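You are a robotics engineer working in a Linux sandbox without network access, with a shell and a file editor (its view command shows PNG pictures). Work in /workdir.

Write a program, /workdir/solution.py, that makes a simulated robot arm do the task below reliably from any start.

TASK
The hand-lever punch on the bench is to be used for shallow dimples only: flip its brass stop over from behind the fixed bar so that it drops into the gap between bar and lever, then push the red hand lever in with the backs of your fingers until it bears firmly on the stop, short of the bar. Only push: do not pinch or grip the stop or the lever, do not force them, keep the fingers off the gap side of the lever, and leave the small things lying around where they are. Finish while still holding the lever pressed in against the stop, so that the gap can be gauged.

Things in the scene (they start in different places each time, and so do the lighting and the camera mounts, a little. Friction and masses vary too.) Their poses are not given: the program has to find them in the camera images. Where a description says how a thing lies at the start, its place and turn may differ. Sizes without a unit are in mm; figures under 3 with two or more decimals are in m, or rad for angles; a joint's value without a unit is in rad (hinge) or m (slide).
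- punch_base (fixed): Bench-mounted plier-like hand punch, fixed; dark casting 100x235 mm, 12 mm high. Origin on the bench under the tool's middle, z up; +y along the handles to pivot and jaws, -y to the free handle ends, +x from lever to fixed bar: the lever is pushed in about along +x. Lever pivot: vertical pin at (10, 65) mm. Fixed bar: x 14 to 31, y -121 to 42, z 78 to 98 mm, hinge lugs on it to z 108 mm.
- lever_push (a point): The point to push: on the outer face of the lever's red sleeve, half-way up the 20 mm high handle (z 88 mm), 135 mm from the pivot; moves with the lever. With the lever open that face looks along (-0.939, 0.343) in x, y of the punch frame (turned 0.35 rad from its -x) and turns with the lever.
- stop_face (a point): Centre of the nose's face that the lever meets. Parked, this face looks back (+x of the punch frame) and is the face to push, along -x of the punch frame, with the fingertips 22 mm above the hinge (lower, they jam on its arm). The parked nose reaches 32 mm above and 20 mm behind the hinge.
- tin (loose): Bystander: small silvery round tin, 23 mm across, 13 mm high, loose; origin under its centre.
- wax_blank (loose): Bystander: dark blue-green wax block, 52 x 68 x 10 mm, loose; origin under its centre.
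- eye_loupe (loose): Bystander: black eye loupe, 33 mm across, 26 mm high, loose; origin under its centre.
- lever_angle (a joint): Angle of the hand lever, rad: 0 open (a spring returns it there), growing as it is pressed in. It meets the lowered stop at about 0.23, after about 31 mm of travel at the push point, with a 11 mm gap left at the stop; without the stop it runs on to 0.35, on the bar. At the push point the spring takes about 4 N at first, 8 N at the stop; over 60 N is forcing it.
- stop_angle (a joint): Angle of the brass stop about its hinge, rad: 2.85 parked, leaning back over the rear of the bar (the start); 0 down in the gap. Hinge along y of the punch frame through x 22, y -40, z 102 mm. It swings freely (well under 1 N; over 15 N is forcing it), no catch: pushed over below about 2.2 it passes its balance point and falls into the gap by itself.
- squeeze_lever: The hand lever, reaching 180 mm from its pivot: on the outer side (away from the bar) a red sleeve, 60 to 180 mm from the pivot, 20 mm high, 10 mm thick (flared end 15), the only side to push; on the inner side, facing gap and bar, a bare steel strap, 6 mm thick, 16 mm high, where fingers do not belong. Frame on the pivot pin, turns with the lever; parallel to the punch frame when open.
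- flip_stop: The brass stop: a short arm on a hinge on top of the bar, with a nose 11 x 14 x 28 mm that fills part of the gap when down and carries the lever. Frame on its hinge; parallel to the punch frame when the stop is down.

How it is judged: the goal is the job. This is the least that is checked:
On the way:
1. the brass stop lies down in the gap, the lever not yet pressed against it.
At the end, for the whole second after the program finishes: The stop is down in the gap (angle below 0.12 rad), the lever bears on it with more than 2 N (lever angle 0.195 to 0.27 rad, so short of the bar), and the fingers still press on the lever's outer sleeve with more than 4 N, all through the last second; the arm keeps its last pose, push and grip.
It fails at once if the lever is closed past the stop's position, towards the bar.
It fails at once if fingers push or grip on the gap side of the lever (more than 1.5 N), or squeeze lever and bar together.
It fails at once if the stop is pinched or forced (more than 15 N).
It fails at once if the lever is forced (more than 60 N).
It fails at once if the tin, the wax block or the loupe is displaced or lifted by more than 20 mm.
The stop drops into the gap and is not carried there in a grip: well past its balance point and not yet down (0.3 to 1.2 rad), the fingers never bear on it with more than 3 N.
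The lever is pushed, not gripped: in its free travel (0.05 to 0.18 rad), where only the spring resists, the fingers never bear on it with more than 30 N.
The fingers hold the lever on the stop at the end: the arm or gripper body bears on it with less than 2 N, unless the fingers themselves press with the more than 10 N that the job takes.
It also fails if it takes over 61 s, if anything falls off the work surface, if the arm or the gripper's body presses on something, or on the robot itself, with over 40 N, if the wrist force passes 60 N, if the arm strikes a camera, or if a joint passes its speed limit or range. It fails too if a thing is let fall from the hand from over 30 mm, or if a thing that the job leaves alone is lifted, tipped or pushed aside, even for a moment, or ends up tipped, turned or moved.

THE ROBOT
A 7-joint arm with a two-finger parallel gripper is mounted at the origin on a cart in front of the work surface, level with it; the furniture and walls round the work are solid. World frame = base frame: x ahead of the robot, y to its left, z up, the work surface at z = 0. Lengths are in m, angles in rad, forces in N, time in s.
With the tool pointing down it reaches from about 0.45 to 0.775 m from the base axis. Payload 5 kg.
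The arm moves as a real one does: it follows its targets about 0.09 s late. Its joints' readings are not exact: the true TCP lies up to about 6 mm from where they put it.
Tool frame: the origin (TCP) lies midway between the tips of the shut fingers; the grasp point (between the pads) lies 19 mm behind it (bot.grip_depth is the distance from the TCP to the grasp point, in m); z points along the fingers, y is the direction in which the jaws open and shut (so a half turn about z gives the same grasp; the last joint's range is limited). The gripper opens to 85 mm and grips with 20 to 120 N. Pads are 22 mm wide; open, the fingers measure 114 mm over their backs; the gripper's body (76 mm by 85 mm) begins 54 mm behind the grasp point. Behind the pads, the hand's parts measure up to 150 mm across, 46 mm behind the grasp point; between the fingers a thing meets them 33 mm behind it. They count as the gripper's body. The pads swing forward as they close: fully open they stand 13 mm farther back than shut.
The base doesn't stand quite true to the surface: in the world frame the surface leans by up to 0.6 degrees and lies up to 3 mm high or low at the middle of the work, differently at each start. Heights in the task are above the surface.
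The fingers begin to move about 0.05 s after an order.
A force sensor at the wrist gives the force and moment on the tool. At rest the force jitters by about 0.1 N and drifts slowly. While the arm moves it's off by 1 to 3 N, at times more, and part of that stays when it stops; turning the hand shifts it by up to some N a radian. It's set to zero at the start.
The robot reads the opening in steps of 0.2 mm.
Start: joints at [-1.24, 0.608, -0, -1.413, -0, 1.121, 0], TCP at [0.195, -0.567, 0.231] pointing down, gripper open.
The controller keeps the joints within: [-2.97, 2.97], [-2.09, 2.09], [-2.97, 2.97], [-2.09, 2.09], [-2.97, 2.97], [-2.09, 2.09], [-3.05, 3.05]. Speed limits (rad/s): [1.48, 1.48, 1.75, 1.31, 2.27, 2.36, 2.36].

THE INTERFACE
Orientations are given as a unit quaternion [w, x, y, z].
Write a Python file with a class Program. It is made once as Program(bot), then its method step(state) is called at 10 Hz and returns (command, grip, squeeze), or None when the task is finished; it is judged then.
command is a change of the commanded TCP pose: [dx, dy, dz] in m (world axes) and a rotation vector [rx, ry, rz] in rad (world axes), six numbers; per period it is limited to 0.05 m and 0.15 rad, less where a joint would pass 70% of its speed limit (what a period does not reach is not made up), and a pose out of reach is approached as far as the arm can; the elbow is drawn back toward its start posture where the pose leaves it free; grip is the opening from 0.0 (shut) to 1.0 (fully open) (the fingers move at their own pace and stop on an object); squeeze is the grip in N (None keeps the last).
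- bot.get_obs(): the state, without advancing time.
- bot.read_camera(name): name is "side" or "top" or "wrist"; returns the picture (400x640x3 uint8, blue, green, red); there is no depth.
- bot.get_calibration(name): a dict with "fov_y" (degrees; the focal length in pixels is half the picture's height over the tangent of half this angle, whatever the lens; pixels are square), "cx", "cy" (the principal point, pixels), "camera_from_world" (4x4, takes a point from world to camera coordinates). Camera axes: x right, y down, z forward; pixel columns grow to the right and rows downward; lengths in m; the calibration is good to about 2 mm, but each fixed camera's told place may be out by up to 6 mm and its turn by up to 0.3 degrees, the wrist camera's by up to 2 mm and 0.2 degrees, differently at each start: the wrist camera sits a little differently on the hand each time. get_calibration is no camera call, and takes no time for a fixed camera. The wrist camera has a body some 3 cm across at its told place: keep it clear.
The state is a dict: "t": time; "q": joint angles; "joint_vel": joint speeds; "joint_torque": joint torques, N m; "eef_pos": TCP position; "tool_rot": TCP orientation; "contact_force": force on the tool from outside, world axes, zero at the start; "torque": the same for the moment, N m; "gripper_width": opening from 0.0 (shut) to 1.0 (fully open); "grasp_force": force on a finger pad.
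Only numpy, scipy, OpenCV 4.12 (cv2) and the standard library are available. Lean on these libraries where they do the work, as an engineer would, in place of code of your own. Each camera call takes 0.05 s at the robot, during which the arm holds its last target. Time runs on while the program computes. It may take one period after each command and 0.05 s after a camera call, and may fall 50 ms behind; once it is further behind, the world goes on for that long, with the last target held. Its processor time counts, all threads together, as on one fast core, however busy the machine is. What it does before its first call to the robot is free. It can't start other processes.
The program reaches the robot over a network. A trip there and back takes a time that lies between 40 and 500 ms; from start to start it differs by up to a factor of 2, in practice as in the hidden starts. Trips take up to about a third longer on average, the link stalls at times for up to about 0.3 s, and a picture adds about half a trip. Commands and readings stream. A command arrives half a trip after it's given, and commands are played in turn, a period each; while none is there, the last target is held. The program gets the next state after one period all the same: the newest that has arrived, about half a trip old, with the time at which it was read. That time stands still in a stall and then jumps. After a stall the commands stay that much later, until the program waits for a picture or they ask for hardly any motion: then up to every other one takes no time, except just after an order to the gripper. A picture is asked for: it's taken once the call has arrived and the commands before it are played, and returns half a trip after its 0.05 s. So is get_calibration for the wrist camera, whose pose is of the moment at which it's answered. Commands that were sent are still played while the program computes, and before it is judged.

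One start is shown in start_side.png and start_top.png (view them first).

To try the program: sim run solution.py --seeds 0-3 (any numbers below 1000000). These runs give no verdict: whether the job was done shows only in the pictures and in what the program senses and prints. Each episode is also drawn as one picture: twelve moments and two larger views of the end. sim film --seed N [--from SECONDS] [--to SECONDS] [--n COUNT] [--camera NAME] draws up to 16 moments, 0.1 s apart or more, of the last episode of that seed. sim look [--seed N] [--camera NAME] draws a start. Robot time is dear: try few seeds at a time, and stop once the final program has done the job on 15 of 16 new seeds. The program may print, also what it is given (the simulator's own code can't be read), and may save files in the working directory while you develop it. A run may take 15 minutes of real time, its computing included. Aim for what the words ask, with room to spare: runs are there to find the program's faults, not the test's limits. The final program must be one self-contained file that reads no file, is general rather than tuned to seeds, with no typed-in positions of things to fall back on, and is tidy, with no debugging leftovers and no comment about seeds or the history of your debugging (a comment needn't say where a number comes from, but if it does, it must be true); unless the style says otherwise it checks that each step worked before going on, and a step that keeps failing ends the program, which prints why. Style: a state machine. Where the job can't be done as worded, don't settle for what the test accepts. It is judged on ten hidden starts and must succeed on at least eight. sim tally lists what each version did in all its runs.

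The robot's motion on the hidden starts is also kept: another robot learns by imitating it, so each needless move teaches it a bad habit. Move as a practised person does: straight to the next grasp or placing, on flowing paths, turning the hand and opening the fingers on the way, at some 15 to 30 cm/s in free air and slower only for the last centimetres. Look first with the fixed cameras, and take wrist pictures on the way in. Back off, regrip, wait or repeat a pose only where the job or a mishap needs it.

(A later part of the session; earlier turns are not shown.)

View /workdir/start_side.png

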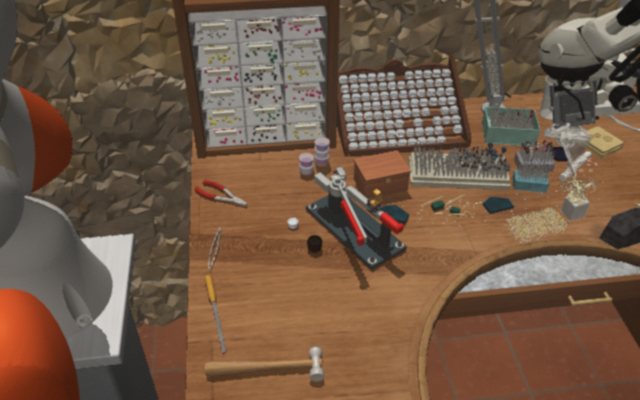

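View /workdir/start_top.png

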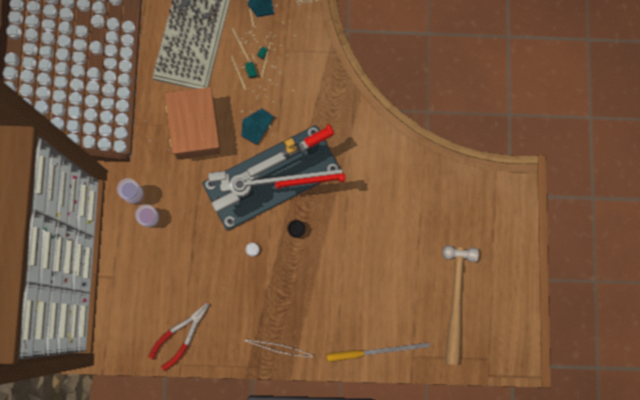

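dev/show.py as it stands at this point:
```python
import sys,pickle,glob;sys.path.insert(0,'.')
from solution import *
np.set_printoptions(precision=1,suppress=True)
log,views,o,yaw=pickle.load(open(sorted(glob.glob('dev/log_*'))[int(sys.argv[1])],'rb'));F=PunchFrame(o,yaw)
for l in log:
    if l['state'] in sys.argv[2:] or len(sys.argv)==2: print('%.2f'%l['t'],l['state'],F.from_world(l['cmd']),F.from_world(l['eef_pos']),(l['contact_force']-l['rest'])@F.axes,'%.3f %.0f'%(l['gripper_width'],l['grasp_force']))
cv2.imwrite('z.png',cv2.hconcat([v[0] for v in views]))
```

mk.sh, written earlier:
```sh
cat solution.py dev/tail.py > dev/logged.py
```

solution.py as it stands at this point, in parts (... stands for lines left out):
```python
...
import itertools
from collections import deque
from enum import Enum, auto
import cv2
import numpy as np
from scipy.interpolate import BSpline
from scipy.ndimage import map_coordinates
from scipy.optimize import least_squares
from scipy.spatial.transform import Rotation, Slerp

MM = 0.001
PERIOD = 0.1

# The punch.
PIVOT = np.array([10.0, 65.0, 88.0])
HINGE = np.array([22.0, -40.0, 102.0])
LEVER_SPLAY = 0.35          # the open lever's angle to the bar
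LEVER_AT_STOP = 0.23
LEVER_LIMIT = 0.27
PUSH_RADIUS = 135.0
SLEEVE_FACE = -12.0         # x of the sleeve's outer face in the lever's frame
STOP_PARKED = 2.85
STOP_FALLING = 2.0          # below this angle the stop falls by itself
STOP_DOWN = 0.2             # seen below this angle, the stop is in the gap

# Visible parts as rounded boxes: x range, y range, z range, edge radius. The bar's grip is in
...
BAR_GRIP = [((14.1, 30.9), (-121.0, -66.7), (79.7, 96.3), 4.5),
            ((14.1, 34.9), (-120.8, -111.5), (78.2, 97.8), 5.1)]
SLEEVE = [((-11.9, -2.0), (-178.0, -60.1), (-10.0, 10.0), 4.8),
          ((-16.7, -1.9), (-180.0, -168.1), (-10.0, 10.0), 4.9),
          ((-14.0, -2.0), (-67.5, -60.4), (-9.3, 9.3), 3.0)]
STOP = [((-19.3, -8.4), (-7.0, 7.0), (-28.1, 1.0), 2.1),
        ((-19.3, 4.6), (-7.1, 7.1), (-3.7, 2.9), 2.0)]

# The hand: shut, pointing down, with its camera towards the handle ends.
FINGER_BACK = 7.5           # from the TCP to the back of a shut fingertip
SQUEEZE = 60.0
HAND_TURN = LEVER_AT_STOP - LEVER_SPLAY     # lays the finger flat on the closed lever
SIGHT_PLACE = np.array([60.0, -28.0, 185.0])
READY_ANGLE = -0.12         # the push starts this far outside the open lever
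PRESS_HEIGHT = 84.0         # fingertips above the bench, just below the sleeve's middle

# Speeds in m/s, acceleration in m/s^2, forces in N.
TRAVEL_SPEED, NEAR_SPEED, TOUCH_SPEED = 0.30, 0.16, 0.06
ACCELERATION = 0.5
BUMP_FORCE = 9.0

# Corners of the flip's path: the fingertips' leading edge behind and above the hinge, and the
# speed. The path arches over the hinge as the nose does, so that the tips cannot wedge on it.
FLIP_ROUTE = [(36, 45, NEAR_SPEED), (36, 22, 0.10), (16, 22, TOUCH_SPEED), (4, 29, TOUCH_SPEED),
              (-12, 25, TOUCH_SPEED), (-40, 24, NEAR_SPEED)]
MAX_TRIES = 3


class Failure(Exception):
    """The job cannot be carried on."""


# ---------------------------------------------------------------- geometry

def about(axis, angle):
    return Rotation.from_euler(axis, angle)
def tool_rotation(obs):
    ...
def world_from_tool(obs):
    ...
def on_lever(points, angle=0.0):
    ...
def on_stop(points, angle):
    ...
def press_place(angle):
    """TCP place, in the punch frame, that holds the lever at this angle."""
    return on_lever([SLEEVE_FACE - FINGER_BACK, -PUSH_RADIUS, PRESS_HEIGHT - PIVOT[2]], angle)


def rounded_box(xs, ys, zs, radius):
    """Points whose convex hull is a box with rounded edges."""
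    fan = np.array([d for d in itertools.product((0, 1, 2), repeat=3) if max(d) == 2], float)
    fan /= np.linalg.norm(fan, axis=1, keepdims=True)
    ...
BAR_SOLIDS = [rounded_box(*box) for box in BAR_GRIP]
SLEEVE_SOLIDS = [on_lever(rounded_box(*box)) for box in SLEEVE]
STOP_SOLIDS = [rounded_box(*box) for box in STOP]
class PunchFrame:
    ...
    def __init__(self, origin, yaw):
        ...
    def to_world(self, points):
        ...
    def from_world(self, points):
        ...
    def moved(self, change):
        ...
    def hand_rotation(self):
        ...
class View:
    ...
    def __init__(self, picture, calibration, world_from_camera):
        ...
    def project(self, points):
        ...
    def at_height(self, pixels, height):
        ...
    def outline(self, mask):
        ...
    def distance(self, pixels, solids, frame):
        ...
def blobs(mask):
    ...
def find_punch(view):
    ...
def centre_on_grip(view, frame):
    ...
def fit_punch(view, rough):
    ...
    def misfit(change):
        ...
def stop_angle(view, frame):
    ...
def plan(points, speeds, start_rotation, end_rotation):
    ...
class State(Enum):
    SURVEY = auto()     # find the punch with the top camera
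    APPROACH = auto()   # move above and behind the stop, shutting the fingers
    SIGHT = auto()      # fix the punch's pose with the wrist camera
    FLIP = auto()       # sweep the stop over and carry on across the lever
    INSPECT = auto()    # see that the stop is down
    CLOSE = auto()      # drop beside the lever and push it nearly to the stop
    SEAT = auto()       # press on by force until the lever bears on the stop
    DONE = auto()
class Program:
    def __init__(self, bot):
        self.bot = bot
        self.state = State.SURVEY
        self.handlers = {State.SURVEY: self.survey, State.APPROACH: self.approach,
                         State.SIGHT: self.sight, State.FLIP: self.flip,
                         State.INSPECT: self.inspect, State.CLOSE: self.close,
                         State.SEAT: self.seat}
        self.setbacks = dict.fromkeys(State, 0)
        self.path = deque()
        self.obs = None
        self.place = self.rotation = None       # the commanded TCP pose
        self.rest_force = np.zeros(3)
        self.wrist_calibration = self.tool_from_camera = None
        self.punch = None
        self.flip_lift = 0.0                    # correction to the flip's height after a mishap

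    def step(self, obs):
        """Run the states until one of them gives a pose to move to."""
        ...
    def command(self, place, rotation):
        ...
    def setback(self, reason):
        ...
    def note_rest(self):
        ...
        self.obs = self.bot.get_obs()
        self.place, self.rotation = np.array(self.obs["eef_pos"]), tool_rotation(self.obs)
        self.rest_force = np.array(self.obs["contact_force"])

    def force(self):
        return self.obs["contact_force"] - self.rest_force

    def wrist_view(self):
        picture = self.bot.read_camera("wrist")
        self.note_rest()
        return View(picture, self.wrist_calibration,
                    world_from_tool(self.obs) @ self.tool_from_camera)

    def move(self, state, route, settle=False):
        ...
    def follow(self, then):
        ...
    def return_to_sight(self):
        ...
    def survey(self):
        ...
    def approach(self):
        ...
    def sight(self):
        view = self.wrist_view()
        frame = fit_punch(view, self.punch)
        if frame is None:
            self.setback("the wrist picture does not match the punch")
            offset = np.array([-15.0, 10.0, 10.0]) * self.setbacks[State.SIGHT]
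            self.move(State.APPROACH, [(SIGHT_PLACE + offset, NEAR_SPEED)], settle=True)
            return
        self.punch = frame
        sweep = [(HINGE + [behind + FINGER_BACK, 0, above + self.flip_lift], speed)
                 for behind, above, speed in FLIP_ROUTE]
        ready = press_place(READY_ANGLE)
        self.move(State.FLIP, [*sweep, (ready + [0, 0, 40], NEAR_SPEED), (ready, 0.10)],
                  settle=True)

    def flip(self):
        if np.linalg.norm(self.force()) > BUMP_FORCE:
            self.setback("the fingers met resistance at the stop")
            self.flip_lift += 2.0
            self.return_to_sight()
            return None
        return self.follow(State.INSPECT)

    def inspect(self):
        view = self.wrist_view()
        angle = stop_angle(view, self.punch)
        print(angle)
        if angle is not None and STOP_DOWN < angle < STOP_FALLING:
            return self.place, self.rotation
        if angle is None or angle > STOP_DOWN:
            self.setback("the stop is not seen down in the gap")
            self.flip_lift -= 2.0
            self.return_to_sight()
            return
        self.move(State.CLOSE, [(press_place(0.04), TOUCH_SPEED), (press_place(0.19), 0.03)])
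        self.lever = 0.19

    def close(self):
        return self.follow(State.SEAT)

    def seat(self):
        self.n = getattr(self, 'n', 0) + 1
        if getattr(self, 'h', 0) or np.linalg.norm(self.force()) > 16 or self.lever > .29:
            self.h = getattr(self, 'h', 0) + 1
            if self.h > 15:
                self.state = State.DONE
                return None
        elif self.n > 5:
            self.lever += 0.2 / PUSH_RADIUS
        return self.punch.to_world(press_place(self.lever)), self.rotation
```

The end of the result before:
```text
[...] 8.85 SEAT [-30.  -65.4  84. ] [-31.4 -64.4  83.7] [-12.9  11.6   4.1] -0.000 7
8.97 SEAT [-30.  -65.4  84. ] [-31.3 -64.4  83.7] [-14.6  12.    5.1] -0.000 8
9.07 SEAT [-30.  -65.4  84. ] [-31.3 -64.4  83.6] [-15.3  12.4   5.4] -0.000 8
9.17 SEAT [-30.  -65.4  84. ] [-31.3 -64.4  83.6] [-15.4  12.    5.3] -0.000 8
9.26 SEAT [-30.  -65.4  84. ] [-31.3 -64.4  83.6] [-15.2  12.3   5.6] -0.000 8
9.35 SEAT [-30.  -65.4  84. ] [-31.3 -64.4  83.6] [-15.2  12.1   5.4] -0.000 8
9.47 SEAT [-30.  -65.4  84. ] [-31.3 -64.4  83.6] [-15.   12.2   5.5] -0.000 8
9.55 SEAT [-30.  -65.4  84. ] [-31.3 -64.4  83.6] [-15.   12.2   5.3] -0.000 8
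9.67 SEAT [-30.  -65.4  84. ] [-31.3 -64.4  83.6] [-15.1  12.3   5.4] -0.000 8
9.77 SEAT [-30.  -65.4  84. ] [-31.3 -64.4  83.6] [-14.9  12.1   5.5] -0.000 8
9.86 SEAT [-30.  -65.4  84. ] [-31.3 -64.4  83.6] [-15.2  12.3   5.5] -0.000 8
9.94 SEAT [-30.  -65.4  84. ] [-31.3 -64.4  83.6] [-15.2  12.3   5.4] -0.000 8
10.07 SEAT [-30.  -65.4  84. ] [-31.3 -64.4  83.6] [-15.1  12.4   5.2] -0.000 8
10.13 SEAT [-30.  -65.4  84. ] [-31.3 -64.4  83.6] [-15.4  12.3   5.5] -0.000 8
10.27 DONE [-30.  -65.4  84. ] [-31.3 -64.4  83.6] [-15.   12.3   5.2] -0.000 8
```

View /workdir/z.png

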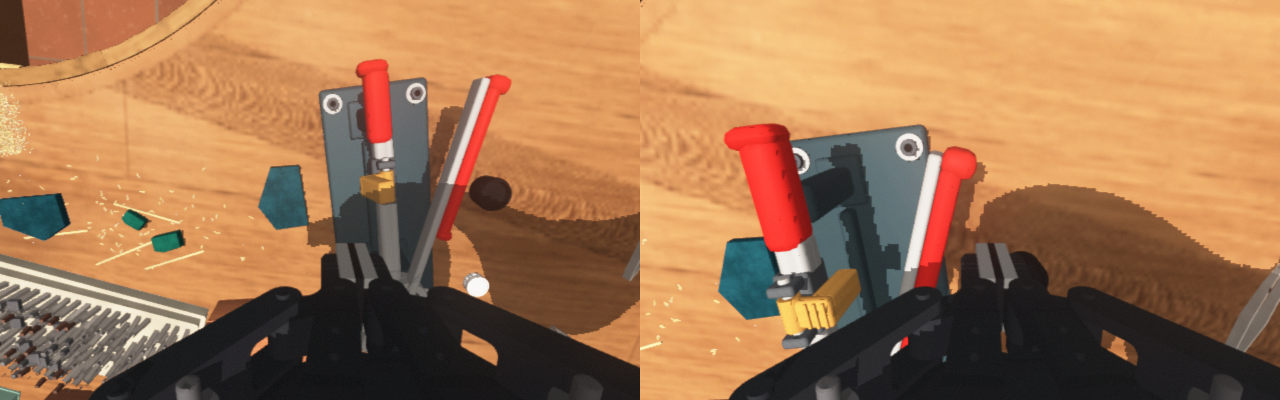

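```bash
cd /workdir; cat solution.py > dev/prof.py; cat >> dev/prof.py <<'E'

_P=Program
class Program(_P):
    g=None
    def step(s,obs):
        if s.g is None:
            r=super().step(obs) if s.state is not State.CLOSE else None
            if s.state is not State.CLOSE: return r
            if r is not None: return r
            s.g=s.run()
        s.obs=obs
        try: return s.command(s.punch.to_world(next(s.g)),s.rotation),0.,SQUEEZE
        except StopIteration: return None
    def run(s):
        np.set_printoptions(precision=1,suppress=True)
        def P(a,z): 
            p=on_lever([-12,-146,0],a)+about('z',HAND_TURN).apply([-14,11,0]);p[2]=z;return p
        for z in (91,88,85,81,76,70):
            for k in range(4): yield P(-.06,z)
            for a in np.linspace(-.06,.2,14): yield P(a,z)
            for k in range(3): yield P(a,z)
            f0=s.force()@s.punch.axes
            while -(s.force()@s.punch.axes)[0]<12 and a<.31:
                a+=.4/135; yield P(a,z)
            for k in range(5): yield P(a,z)
            print(z,round(a,3),s.punch.from_world(s.obs['eef_pos']),f0,s.force()@s.punch.axes,s.obs['grasp_force'])
            if z in(88,76): cv2.imwrite('/workdir/dev/p%d.png'%z,s.bot.read_camera('wrist'))
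            for a in np.linspace(a,-.06,10): yield P(a,z)
E
sim run dev/prof.py --seeds 1; python3 -c "
import cv2
cv2.imwrite('z.png',cv2.resize(cv2.hconcat([cv2.imread('dev/p%d.png'%z)[100:350,190:450] for z in (88,76)]),None,fx=3,fy=3,interpolation=cv2.INTER_CUBIC))"
```

View /workdir/z.png

```text
seed 1: ran (42.06 s)
  peaks (forces smoothed over 0.04 s; joint_speed as a share of its limit): {'wrist_N': 26.79, 'joint_speed': 0.46}
  printed:
    0.075
    91 0.295 [-24.4 -68.   90.7] [-7.2 -3.4  2.2] [-22.   -5.5  10. ] 10.636006593704224
    88 0.256 [-30.  -66.3  87.5] [-7.2  1.2 -0.6] [-20.8   3.6   5.1] 10.650200620293617
    85 0.247 [-31.1 -66.   84.7] [-7.   2.3  2.8] [-20.    4.7   9. ] 10.359005110803992
    81 0.247 [-31.2 -66.   80.7] [-6.8  2.3  2.8] [-22.5   5.3  11.9] 11.745552713982761
    76 0.244 [-31.5 -65.9  75.7] [-7.   2.5  3.2] [-21.3   5.3  11.9] 10.879234671592712
    70 0.244 [-31.6 -65.8  69.7] [-6.7  2.7  3.2] [-22.6   6.4  13.3] 11.734449863433838
seed 1 drawn, picture: /workdir/pics/film_5_1.png
1 run
```

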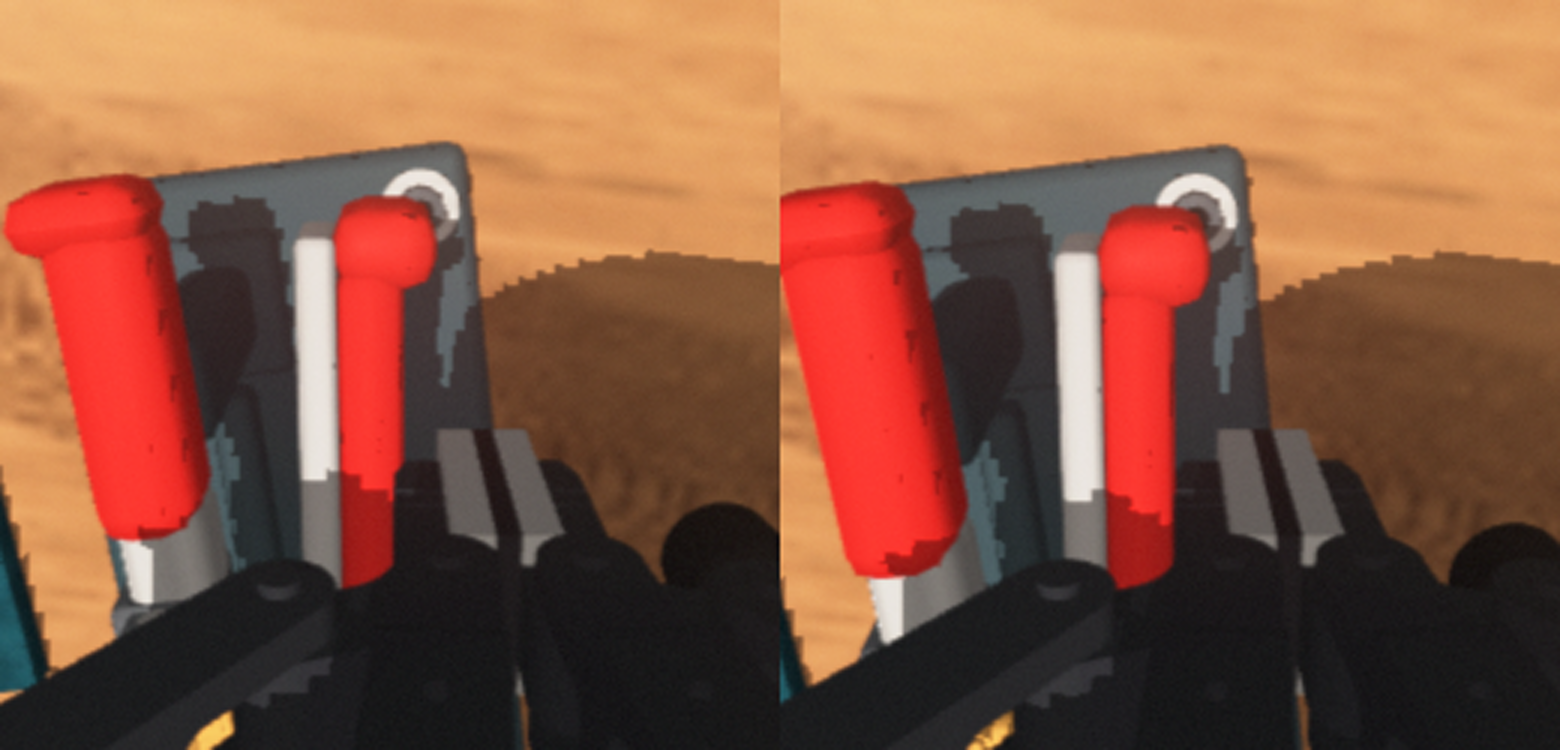

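```bash
cd /workdir; python3 - <<'E'
s=open('solution.py').read()
def rep(a,b):
    global s
    assert s.count(a)==1,a
    s=s.replace(a,b)
rep("""LEVER_LIMIT = 0.27
""","")
rep("""FINGER_BACK = 7.5           # from the TCP to the back of a shut fingertip
""","""TIP_BACK = 7.5              # from the TCP to the back of a shut fingertip
FINGER_BACK = 14.0          # and to the flat back of the finger, from 9 mm up
FINGER_HALF_WIDTH = 11.0
""")
rep("READY_ANGLE = -0.12 ","READY_ANGLE = -0.07 ")
rep("PRESS_HEIGHT = 84.0         # fingertips above the bench, just below the sleeve's middle",
    "PRESS_HEIGHT = 79.0         # fingertips above the bench, level with the sleeve's lower edge")
rep("behind + FINGER_BACK","behind + TIP_BACK")
rep('''    """TCP place, in the punch frame, that holds the lever at this angle."""
    return on_lever([SLEEVE_FACE - FINGER_BACK, -PUSH_RADIUS, PRESS_HEIGHT - PIVOT[2]], angle)
''','''    """TCP place, in the punch frame, that holds the lever at this angle.

    Until the finger lies flat its outer edge bears, and this follows the lever without sliding.
    """
    edge = on_lever([SLEEVE_FACE, -PUSH_RADIUS - FINGER_HALF_WIDTH, 0.0], angle)
    return edge + about("z", HAND_TURN).apply([-FINGER_BACK, FINGER_HALF_WIDTH,
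                                               PRESS_HEIGHT - PIVOT[2]])
''')
rep("""BUMP_FORCE = 9.0
""","""BUMP_FORCE = 9.0

# The last of the push. Depths are in mm along it, from where the lever should meet the stop.
SEAT_FROM = -2.0
SEAT_RANGE = 4.5            # the lever must come to rest within this depth either way
SEAT_STEP = 0.6             # per period
HOLD_FORCE = 14.5           # the spring takes 8 N of it
HOLD_TOLERANCE = 2.0
ARM_STIFFNESS = 11.0        # N per mm by which the command leads the hand
SETTLE_TIME = 0.9           # s, longer than it takes to feel the effect of a command
""")
rep("MAX_TRIES = 3\n","")
rep("PERIOD = 0.1\n","PERIOD = 0.1\nMAX_TRIES = 3\nTIME_LIMIT = 55.0\nFALL_TIME = 3.0             # s allowed for the stop to finish falling\n")
rep("""        self.punch = None
""","""        self.punch = None
        self.flipped_at = None
        self.lead = HOLD_FORCE / ARM_STIFFNESS
        self.steady_depth, self.steady_since = np.inf, None
""")
rep("""        try:
            while""","""        try:
            if obs["t"] > TIME_LIMIT:
                raise Failure("out of time")
            while""")
rep("""        return self.follow(State.INSPECT)
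""","""        self.flipped_at = self.obs["t"]
        return self.follow(State.INSPECT)
""")
a=s.index("    def inspect(self)")
s=s[:a]+'''    def inspect(self):
        angle = stop_angle(self.wrist_view(), self.punch)
        if angle is not None and angle < STOP_DOWN:
            end = LEVER_AT_STOP + SEAT_FROM / PUSH_RADIUS
            self.move(State.CLOSE, [(press_place((READY_ANGLE + end) / 2), TOUCH_SPEED),
                                    (press_place(end), 0.02)])
            return
        falling = angle is not None and angle < STOP_FALLING
        if not falling or self.obs["t"] - self.flipped_at > FALL_TIME:
            self.setback("the stop is not seen down in the gap")
            self.flip_lift -= 2.0
            self.return_to_sight()

    def close(self):
        if self.push_force() > HOLD_FORCE:
            self.path.clear()
        return self.follow(State.SEAT)

    def seat(self):
        """Let the command lead the hand by no more than gives the holding force.

        This bounds the force however late the readings are. Once the hand is steady the force
        is checked, and the lead trimmed if need be.
        """
        depth, now = self.push_depth(self.obs["eef_pos"]), self.obs["t"]
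        if depth > SEAT_RANGE:
            raise Failure("the lever does not meet the stop")
        if abs(depth - self.steady_depth) > 0.1:
            self.steady_depth, self.steady_since = depth, now
        elif now - self.steady_since > SETTLE_TIME:
            shortfall = HOLD_FORCE - self.push_force()
            if abs(shortfall) < HOLD_TOLERANCE:
                if depth < -SEAT_RANGE:
                    raise Failure("the lever is blocked short of the stop")
                print(f"The stop is down and the lever is held on it with {self.push_force():.0f} N")
                self.state = State.DONE
                return None
            self.lead += np.clip(shortfall, -4.0, 4.0) / ARM_STIFFNESS
            self.steady_since = now
        commanded = self.push_depth(self.place)
        target = depth + self.lead
        if self.push_force() < HOLD_FORCE + HOLD_TOLERANCE:
            target = np.clip(target, commanded, commanded + SEAT_STEP)
        else:
            target = min(target, commanded)
        return self.place + self.push_direction() * (target - commanded) * MM, self.rotation
'''
rep("""    def wrist_view(self):""","""    def push_direction(self):
        return self.punch.axes @ about("z", HAND_TURN).apply([1.0, 0.0, 0.0])

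    def push_force(self):
        return -self.force() @ self.push_direction()

    def push_depth(self, place):
        seated = self.punch.to_world(press_place(LEVER_AT_STOP))
        return (place - seated) @ self.push_direction() / MM

    def wrist_view(self):""")
open('solution.py','w').write(s)
E
cat > dev/sum.py <<'E'
import sys,pickle,glob;sys.path.insert(0,'.')
from solution import *
np.set_printoptions(precision=1,suppress=True,linewidth=200)
out=[]
for fn in sorted(glob.glob('dev/log_*'))[-int(sys.argv[1]):]:
    log,views,o,yaw=pickle.load(open(fn,'rb'));F=PunchFrame(o,yaw)
    d=F.axes@about('z',HAND_TURN).apply([1,0,0]);S=F.to_world(press_place(.23))
    f=lambda l:l['contact_force']-l['rest']
    t0={}
    for l in log:t0.setdefault(l['state'],round(l['t'],1))
    pk=lambda s:max(np.linalg.norm(f(l)) for l in log if l['state']==s)
    ang=[stop_angle(View(*v[:3]),F) for v in views]
    l=log[-1]
    print('yaw %.2f'%yaw,o*1000,'coarse',(views[0][3]-o)*1000,list(t0.values())[1:],'flip %.1f'%pk('FLIP'),'close %.1f'%pk('CLOSE'),'peak %.1f'%max(-f(l)@d for l in log),'end %.1f'%(-f(l)@d),f(l)@F.axes,'pad %.1f'%l['grasp_force'],'depth %.2f lead %.2f'%((l['eef_pos']-S)@d*1000,(l['cmd']-l['eef_pos'])@d*1000),[a if a is None else round(float(a),2) for a in ang])
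    out.append(cv2.vconcat([views[0][0][30:330,200:560],views[-1][0][90:390,50:410]]))
n=min(len(out),6)
while len(out)%n: out.append(out[0]*0)
cv2.imwrite('z.png',cv2.vconcat([cv2.hconcat(out[i:i+n]) for i in range(0,len(out),n)]))
E
sh dev/mk.sh; sim run dev/logged.py --seeds 2-6; python3 dev/sum.py 5
```

View /workdir/z.png

```text
seed 2: ran (17.58 s)
  peaks (forces smoothed over 0.04 s; joint_speed as a share of its limit): {'wrist_N': 1.99, 'joint_speed': 0.4}
  printed:
    INSPECT: the stop is not seen down in the gap; trying again
    INSPECT: the stop is not seen down in the gap; trying again
    Gave up in INSPECT: the stop is not seen down in the gap
    /workdir/dev/log_17992149594.pkl
seed 3: ran (18.32 s)
  peaks (forces smoothed over 0.04 s; joint_speed as a share of its limit): {'wrist_N': 2.12, 'joint_speed': 0.36}
  printed:
    INSPECT: the stop is not seen down in the gap; trying again
    INSPECT: the stop is not seen down in the gap; trying again
    Gave up in INSPECT: the stop is not seen down in the gap
    /workdir/dev/log_17992149596.pkl
seed 4: ran (14.42 s)
  peaks (forces smoothed over 0.04 s; joint_speed as a share of its limit): {'wrist_N': 19.83, 'joint_speed': 0.43}
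  printed:
    The stop is down and the lever is held on it with 15 N
    /workdir/dev/log_17992149574.pkl
seed 5: ran (18.46 s)
  peaks (forces smoothed over 0.04 s; joint_speed as a share of its limit): {'wrist_N': 3.17, 'joint_speed': 0.39}
  printed:
    INSPECT: the stop is not seen down in the gap; trying again
    INSPECT: the stop is not seen down in the gap; trying again
    Gave up in INSPECT: the stop is not seen down in the gap
    /workdir/dev/log_17992149601.pkl
seed 6: ran (14.96 s)
  peaks (forces smoothed over 0.04 s; joint_speed as a share of its limit): {'wrist_N': 18.2, 'joint_speed': 0.41}
  printed:
    The stop is down and the lever is held on it with 14 N
    /workdir/dev/log_17992149691.pkl
seed 2 drawn, picture: /workdir/pics/film_10_2.png
seed 3 drawn, picture: /workdir/pics/film_10_3.png
seed 4 drawn, picture: /workdir/pics/film_10_4.png
seed 5 drawn, picture: /workdir/pics/film_10_5.png
seed 6 drawn, picture: /workdir/pics/film_10_6.png
5 run
yaw -0.48 [548.1 -49.5   5.5] coarse [-6.4  1.9 -5.5] [3.2, 6.0, 7.6, 12.9] flip 2.8 close 7.2 peak 17.4 end 15.0 [-14.5   4.9   9.1] pad 7.4 depth 1.69 lead 1.12 [2.85, 0.0]
Traceback (most recent call last):
  File "/workdir/dev/sum.py", line 14, in <module>
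    print('yaw %.2f'%yaw,o*1000,'coarse',(views[0][3]-o)*1000,list(t0.values())[1:],'flip %.1f'%pk('FLIP'),'close %.1f'%pk('CLOSE'),'peak %.1f'%max(-f(l)@d for l in log),'end %.1f'%(-f(l)@d),f(l)@F.axes,'pad %.1f'%l['grasp_force'],'depth %.2f lead %.2f'%((l['eef_pos']-S)@d*1000,(l['cmd']-l['eef_pos'])@d*1000),[a if a is None else round(float(a),2) for a in ang])
                                                                                                                        ~~^^^^^^^^^
  File "/workdir/dev/sum.py", line 11, in <lambda>
    pk=lambda s:max(np.linalg.norm(f(l)) for l in log if l['state']==s)
                ~~~^^^^^^^^^^^^^^^^^^^^^^^^^^^^^^^^^^^^^^^^^^^^^^^^^^^^
ValueError: max() iterable argument is empty
```

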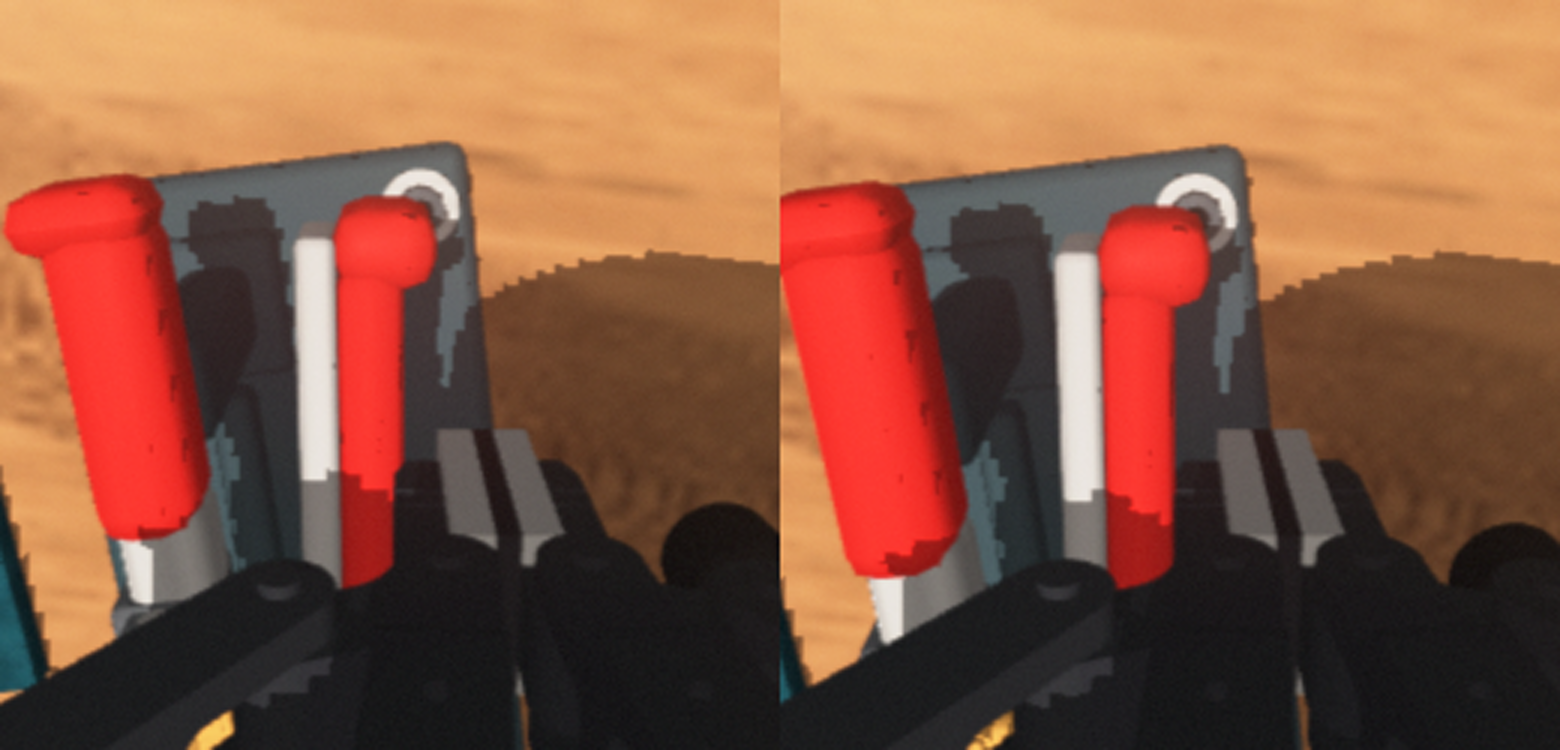

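```bash
cd /workdir; sed -i "s/pk=lambda s:max(np.linalg.norm(f(l)) for l in log if l\['state'\]==s)/pk=lambda s:max([0]+[np.linalg.norm(f(l)) for l in log if l['state']==s])/; s/views\[-1\]\[0\]\[90/views[1][0][90/" dev/sum.py; python3 dev/sum.py 5; python3 dev/show.py -1 SEAT DONE >/dev/null; python3 dev/show.py -5 SEAT DONE; python3 dev/sum.py 5 >/dev/null
```

View /workdir/z.png

```text
yaw -0.48 [548.1 -49.5   5.5] coarse [-6.4  1.9 -5.5] [3.2, 6.0, 7.6, 12.9] flip 2.8 close 7.2 peak 17.4 end 15.0 [-14.5   4.9   9.1] pad 7.4 depth 1.69 lead 1.12 [2.85, 0.0]
yaw -0.28 [518.3 -16.1   2. ] coarse [ 3.8 -0.5 -2. ] [3.3, 15.9] flip 3.3 close 0.0 peak 1.1 end 0.6 [-0.6  0.3 -0.3] pad 0.0 depth -42.09 lead -0.53 [2.85, None, 0.15, None, 0.07, None]
yaw 0.27 [536.8 -30.3   1. ] coarse [ 0.  -5.5 -1. ] [3.5, 16.4] flip 3.5 close 0.0 peak 1.5 end 0.9 [-0.9 -0.2  0.9] pad 0.0 depth -34.89 lead -7.73 [2.85, None, 0.07, None, 0.07, None]
yaw -0.02 [502.3   5.5   0.8] coarse [-0.7  1.9 -0.8] [3.6, 16.6] flip 2.4 close 0.0 peak 1.4 end -0.1 [ 0.1  0.4 -1.1] pad 0.0 depth -40.18 lead -2.44 [2.85, None, 0.15, None, 0.07, None]
yaw -0.37 [536.7  27.9   7.9] coarse [ 0.8 -2.4 -7.9] [3.4, 6.3, 7.7, 13.4] flip 2.4 close 6.3 peak 16.6 end 14.5 [-14.    5.    6.4] pad 7.4 depth 2.16 lead 1.19 [2.85, 0.07]
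7.61 SEAT [-34.1 -65.5  79. ] [-40.8 -63.3  78.9] [-6.   4.1  2.8] -0.000 3
7.70 SEAT [-34.1 -65.5  79. ] [-38.3 -64.   79. ] [-5.7  5.6  2.7] -0.000 3
7.81 SEAT [-34.1 -65.5  79. ] [-36.  -64.6  79. ] [-5.5  6.9  2.4] -0.000 3
7.91 SEAT [-33.5 -65.5  79. ] [-34.7 -64.9  79. ] [-5.7  7.9  2.6] -0.000 3
7.98 SEAT [-33.3 -65.6  79. ] [-34.5 -65.   79. ] [-6.   8.2  2.8] -0.000 3
8.11 SEAT [-33.3 -65.6  79. ] [-34.5 -65.   79. ] [-6.   7.9  2.8] -0.000 3
8.19 SEAT [-33.2 -65.6  79. ] [-34.5 -65.   79. ] [-6.3  7.8  2.7] -0.000 3
8.30 SEAT [-32.7 -65.6  79. ] [-34.  -65.1  79. ] [-6.3  7.6  3.1] -0.000 4
8.38 SEAT [-32.5 -65.7  79. ] [-33.8 -65.1  79. ] [-6.   7.2  2.9] -0.000 4
8.51 SEAT [-32.4 -65.7  79. ] [-33.7 -65.1  79. ] [-6.3  7.5  3. ] -0.000 4
8.60 SEAT [-32.3 -65.7  79. ] [-33.6 -65.1  79. ] [-6.5  6.8  3. ] -0.000 4
8.69 SEAT [-32.  -65.7  79. ] [-33.3 -65.2  79. ] [-6.1  6.8  3.2] -0.000 4
8.79 SEAT [-31.8 -65.7  79. ] [-33.  -65.2  79. ] [-6.5  6.2  3.3] -0.000 4
8.90 SEAT [-31.6 -65.8  79. ] [-32.9 -65.3  79. ] [-6.5  6.1  3.5] -0.000 4
9.01 SEAT [-31.5 -65.8  79. ] [-32.8 -65.3  79. ] [-6.7  5.7  3.4] -0.000 4
9.10 SEAT [-31.2 -65.8  79. ] [-32.5 -65.3  79. ] [-6.6  5.9  3.9] -0.000 4
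9.21 SEAT [-31.  -65.8  79. ] [-32.3 -65.4  79. ] [-7.   5.6  4.4] -0.000 4
9.29 SEAT [-30.9 -65.9  79. ] [-32.2 -65.4  79. ] [-7.   5.3  4.2] -0.000 4
9.39 SEAT [-30.7 -65.9  79. ] [-32.  -65.5  79. ] [-6.9  4.8  4.3] -0.000 4
9.49 SEAT [-30.5 -65.9  79. ] [-31.8 -65.5  79. ] [-7.2  4.7  4.5] -0.000 4
9.58 SEAT [-30.3 -65.9  79. ] [-31.6 -65.5  79. ] [-7.1  4.3  4.7] -0.000 4
9.71 SEAT [-30.1 -65.9  79. ] [-31.4 -65.6  79. ] [-7.1  4.   4.7] -0.000 4
9.80 SEAT [-30. -66.  79.] [-31.3 -65.6  79. ] [-7.3  3.9  4.7] -0.000 4
9.90 SEAT [-29.8 -66.   79. ] [-31.1 -65.6  79. ] [-7.6  3.4  4.6] -0.000 4
10.00 SEAT [-29.6 -66.   79. ] [-30.9 -65.7  79. ] [-7.6  3.4  4.8] -0.000 4
10.10 SEAT [-29.4 -66.   79. ] [-30.7 -65.7  79. ] [-7.6  3.8  4.7] -0.000 4
10.21 SEAT [-29.3 -66.   79. ] [-30.6 -65.7  78.9] [-8.7  4.   5.5] -0.000 5
10.29 SEAT [-29.2 -66.1  79. ] [-30.5 -65.7  78.9] [-10.5   3.9   6.3] -0.000 5
10.40 SEAT [-29.2 -66.1  79. ] [-30.4 -65.8  78.9] [-11.9   4.6   7.3] -0.000 6
10.50 SEAT [-29.1 -66.1  79. ] [-30.4 -65.8  78.9] [-13.1   4.    7.8] -0.000 7
10.61 SEAT [-29.  -66.1  79. ] [-30.3 -65.8  78.9] [-13.8   4.7   8.7] -0.000 7
10.71 SEAT [-29.  -66.1  79. ] [-30.3 -65.8  78.9] [-14.3   4.6   8.9] -0.000 7
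10.79 SEAT [-29.  -66.1  79. ] [-30.3 -65.8  78.9] [-15.    4.5   8.9] -0.000 8
10.89 SEAT [-29.  -66.1  79. ] [-30.3 -65.8  78.9] [-15.5   4.5   9.8] -0.000 8
11.01 SEAT [-28.9 -66.1  79. ] [-30.2 -65.8  78.9] [-16.    4.8   9.8] -0.000 8
11.11 SEAT [-28.9 -66.1  79. ] [-30.2 -65.8  78.9] [-16.    4.6   9.6] -0.000 8
11.20 SEAT [-28.9 -66.1  79. ] [-30.2 -65.8  78.9] [-16.2   4.8   9.6] -0.000 8
11.29 SEAT [-28.9 -66.1  79. ] [-30.2 -65.8  78.9] [-16.5   5.   10.2] -0.000 8
11.40 SEAT [-28.9 -66.1  79. ] [-30.2 -65.8  78.9] [-16.5   4.9  10.1] -0.000 8
11.48 SEAT [-28.9 -66.1  79. ] [-30.2 -65.8  78.9] [-16.6   5.1  10.1] -0.000 9
11.61 SEAT [-28.9 -66.1  79. ] [-30.2 -65.8  78.9] [-16.6   4.7  10.3] -0.000 9
11.70 SEAT [-28.9 -66.1  79. ] [-30.2 -65.8  78.9] [-16.9   5.   10. ] -0.000 9
11.80 SEAT [-28.9 -66.1  79. ] [-30.2 -65.8  78.9] [-16.8   4.8  10.4] -0.000 9
11.91 SEAT [-29.2 -66.1  79. ] [-30.2 -65.8  78.9] [-16.8   4.9  10.3] -0.000 9
12.00 SEAT [-29.2 -66.1  79. ] [-30.2 -65.8  78.9] [-16.6   4.9  10.2] -0.000 9
12.11 SEAT [-29.2 -66.1  79. ] [-30.2 -65.8  78.9] [-16.7   4.8  10.4] -0.000 9
12.21 SEAT [-29.2 -66.1  79. ] [-30.2 -65.8  78.9] [-16.3   4.7  10. ] -0.000 8
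12.31 SEAT [-29.2 -66.1  79. ] [-30.3 -65.8  78.9] [-14.5   4.9   9. ] -0.000 8
12.39 SEAT [-29.2 -66.1  79. ] [-30.3 -65.8  78.9] [-14.6   5.    9. ] -0.000 7
12.50 SEAT [-29.2 -66.1  79. ] [-30.3 -65.8  78.9] [-14.6   4.9   9.2] -0.000 7
12.57 SEAT [-29.2 -66.1  79. ] [-30.3 -65.8  78.9] [-14.6   4.7   9.1] -0.000 7
12.68 SEAT [-29.2 -66.1  79. ] [-30.3 -65.8  78.9] [-14.2   4.8   8.7] -0.000 7
12.81 SEAT [-29.2 -66.1  79. ] [-30.3 -65.8  78.9] [-14.5   4.8   9.2] -0.000 7
12.90 DONE [-29.2 -66.1  79. ] [-30.3 -65.8  78.9] [-14.5   4.9   9.1] -0.000 7
```

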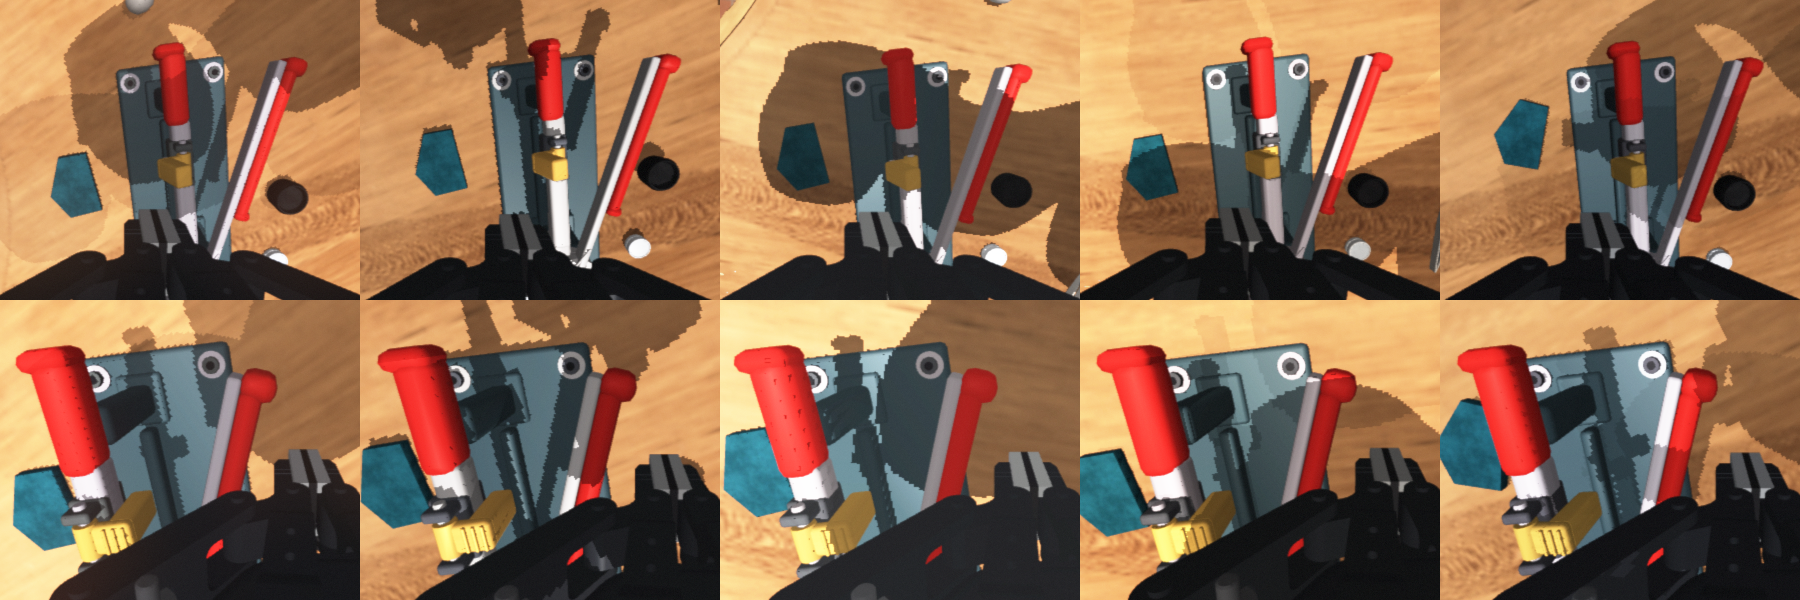

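```bash
cd /workdir; cat > dev/col2.py <<'E'
import sys,pickle,glob;sys.path.insert(0,'.')
from solution import *
from scipy.ndimage import gaussian_filter1d
np.set_printoptions(precision=2,suppress=True,linewidth=200)
out=[]
for fn in sorted(glob.glob('dev/log_*'))[1:]:
    log,views,o,yaw=pickle.load(open(fn,'rb'));F=PunchFrame(o,yaw)
    l=[l for l in log if l['state']=='FLIP'][1];T=world_from_tool(l)
    v=View(*views[0][:3])
    ys=np.linspace(-8,8,161)
    P=np.array([[11,y,z] for z in range(-10,-2) for y in ys])*MM@T[:3,:3].T+T[:3,3]
    uv=v.project(P);pr=map_coordinates(v.picture.mean(2),uv.T[::-1],order=1).reshape(-1,161).mean(0)
    g=gaussian_filter1d(pr,7);k=45+np.argmin(g[45:116]);print('finger',ys[k],pr[::8].round())
    v=View(*views[1][:3]);g=fit_punch(v,F);print(' refit',g and (F.from_world(g.to_world(press_place(.23)))-press_place(.23),g.yaw-F.yaw))
    u,w=(v.project(F.to_world([HINGE]))[0]).astype(int)
    cm=lambda a:cv2.applyColorMap(np.clip(a*255,0,255).astype(np.uint8),cv2.COLORMAP_TURBO)
    b,g,r=cv2.split(v.picture)
    v0=View(*views[0][:3]);b0,g0,r0=cv2.split(v0.picture)
    crop=lambda a:cv2.resize(a[w-70:w+40,u-30:u+80],None,fx=3,fy=3,interpolation=0)
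    im=crop(v.picture.astype(np.uint8))
    for P in STOP_SOLIDS: cv2.polylines(im,[cv2.convexHull(((v.project(F.to_world(on_stop(P,0)))-[u-30,w-70])*3+1).round().astype(np.int32))],True,(0,255,0),1)
    out.append(cv2.vconcat([im,crop(cm(v.yellowness)),cv2.resize(cm((r0-np.maximum(g0,b0))/(r0+10))[50:280,300:530],(330,330))]))
    rr=((r0-np.maximum(g0,b0))/(r0+10));print(' red pct',np.percentile(rr[cv2.erode((rr>.5).astype(np.uint8),np.ones((3,3)))>0],[1,10,50]),np.percentile(rr[:200,:250],99.9))
cv2.imwrite('z.png',cv2.hconcat(out))
E
python3 dev/col2.py
```

View /workdir/z.png

```text
finger -1.6999999999999993 [81. 84. 84. 85. 84. 83. 59. 35. 34. 37. 63. 83. 84. 84. 84. 84. 74. 49. 46. 43. 43.]
 refit (array([ 0.4 , -0.63, -0.85]), np.float64(0.0004308478422197226))
 red pct [0.66 0.68 0.71] 0.40703517
finger 0.0 [113.  88.  83.  86.  86.  86.  86.  85.  61.  29.  29.  29.  53.  85.  86.  86.  86.  85.  80.  57.  53.]
 refit (array([ 0.22, -0.83, -0.01]), np.float64(0.0027795444466275354))
 red pct [0.69 0.72 0.75] 0.36756757
finger 0.0 [117. 105.  91.  73.  66.  84.  97.  97.  77.  56.  39.  56.  85.  73.  63.  67.  83.  84.  68.  43.  39.]
 refit (array([ 0.32, -0.78, -1.03]), np.float64(-0.0020073465966162773))
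 red pct [0.71 0.75 0.78] 0.40106952
finger 0.0 [ 89. 118. 117. 117. 117. 117. 117. 116.  86.  39.  38.  39.  73. 114. 117. 116. 115. 109. 100.  54.  43.]
 refit (array([ 0.16, -0.95,  1.01]), np.float64(0.0015139108230072806))
 red pct [0.64 0.73 0.75] 0.36448598
finger 0.9000000000000004 [73. 52. 59. 65. 66. 66. 66. 66. 64. 45. 15. 13. 14. 33. 63. 66. 66. 66. 65. 64. 44.]
 refit (array([ 0.31, -0.86, -0.48]), np.float64(-0.001844529089274207))
 red pct [0.66 0.7  0.76] 0.3575419
finger 0.5 [91. 93. 76. 68. 71. 72. 73. 72. 69. 36. 26. 26. 31. 61. 72. 73. 72. 72. 72. 82. 93.]
 refit (array([ 0.25, -0.92, -0.75]), np.float64(-0.00020070089132984137))
 red pct [0.74 0.78 0.79] 0.3877551
```

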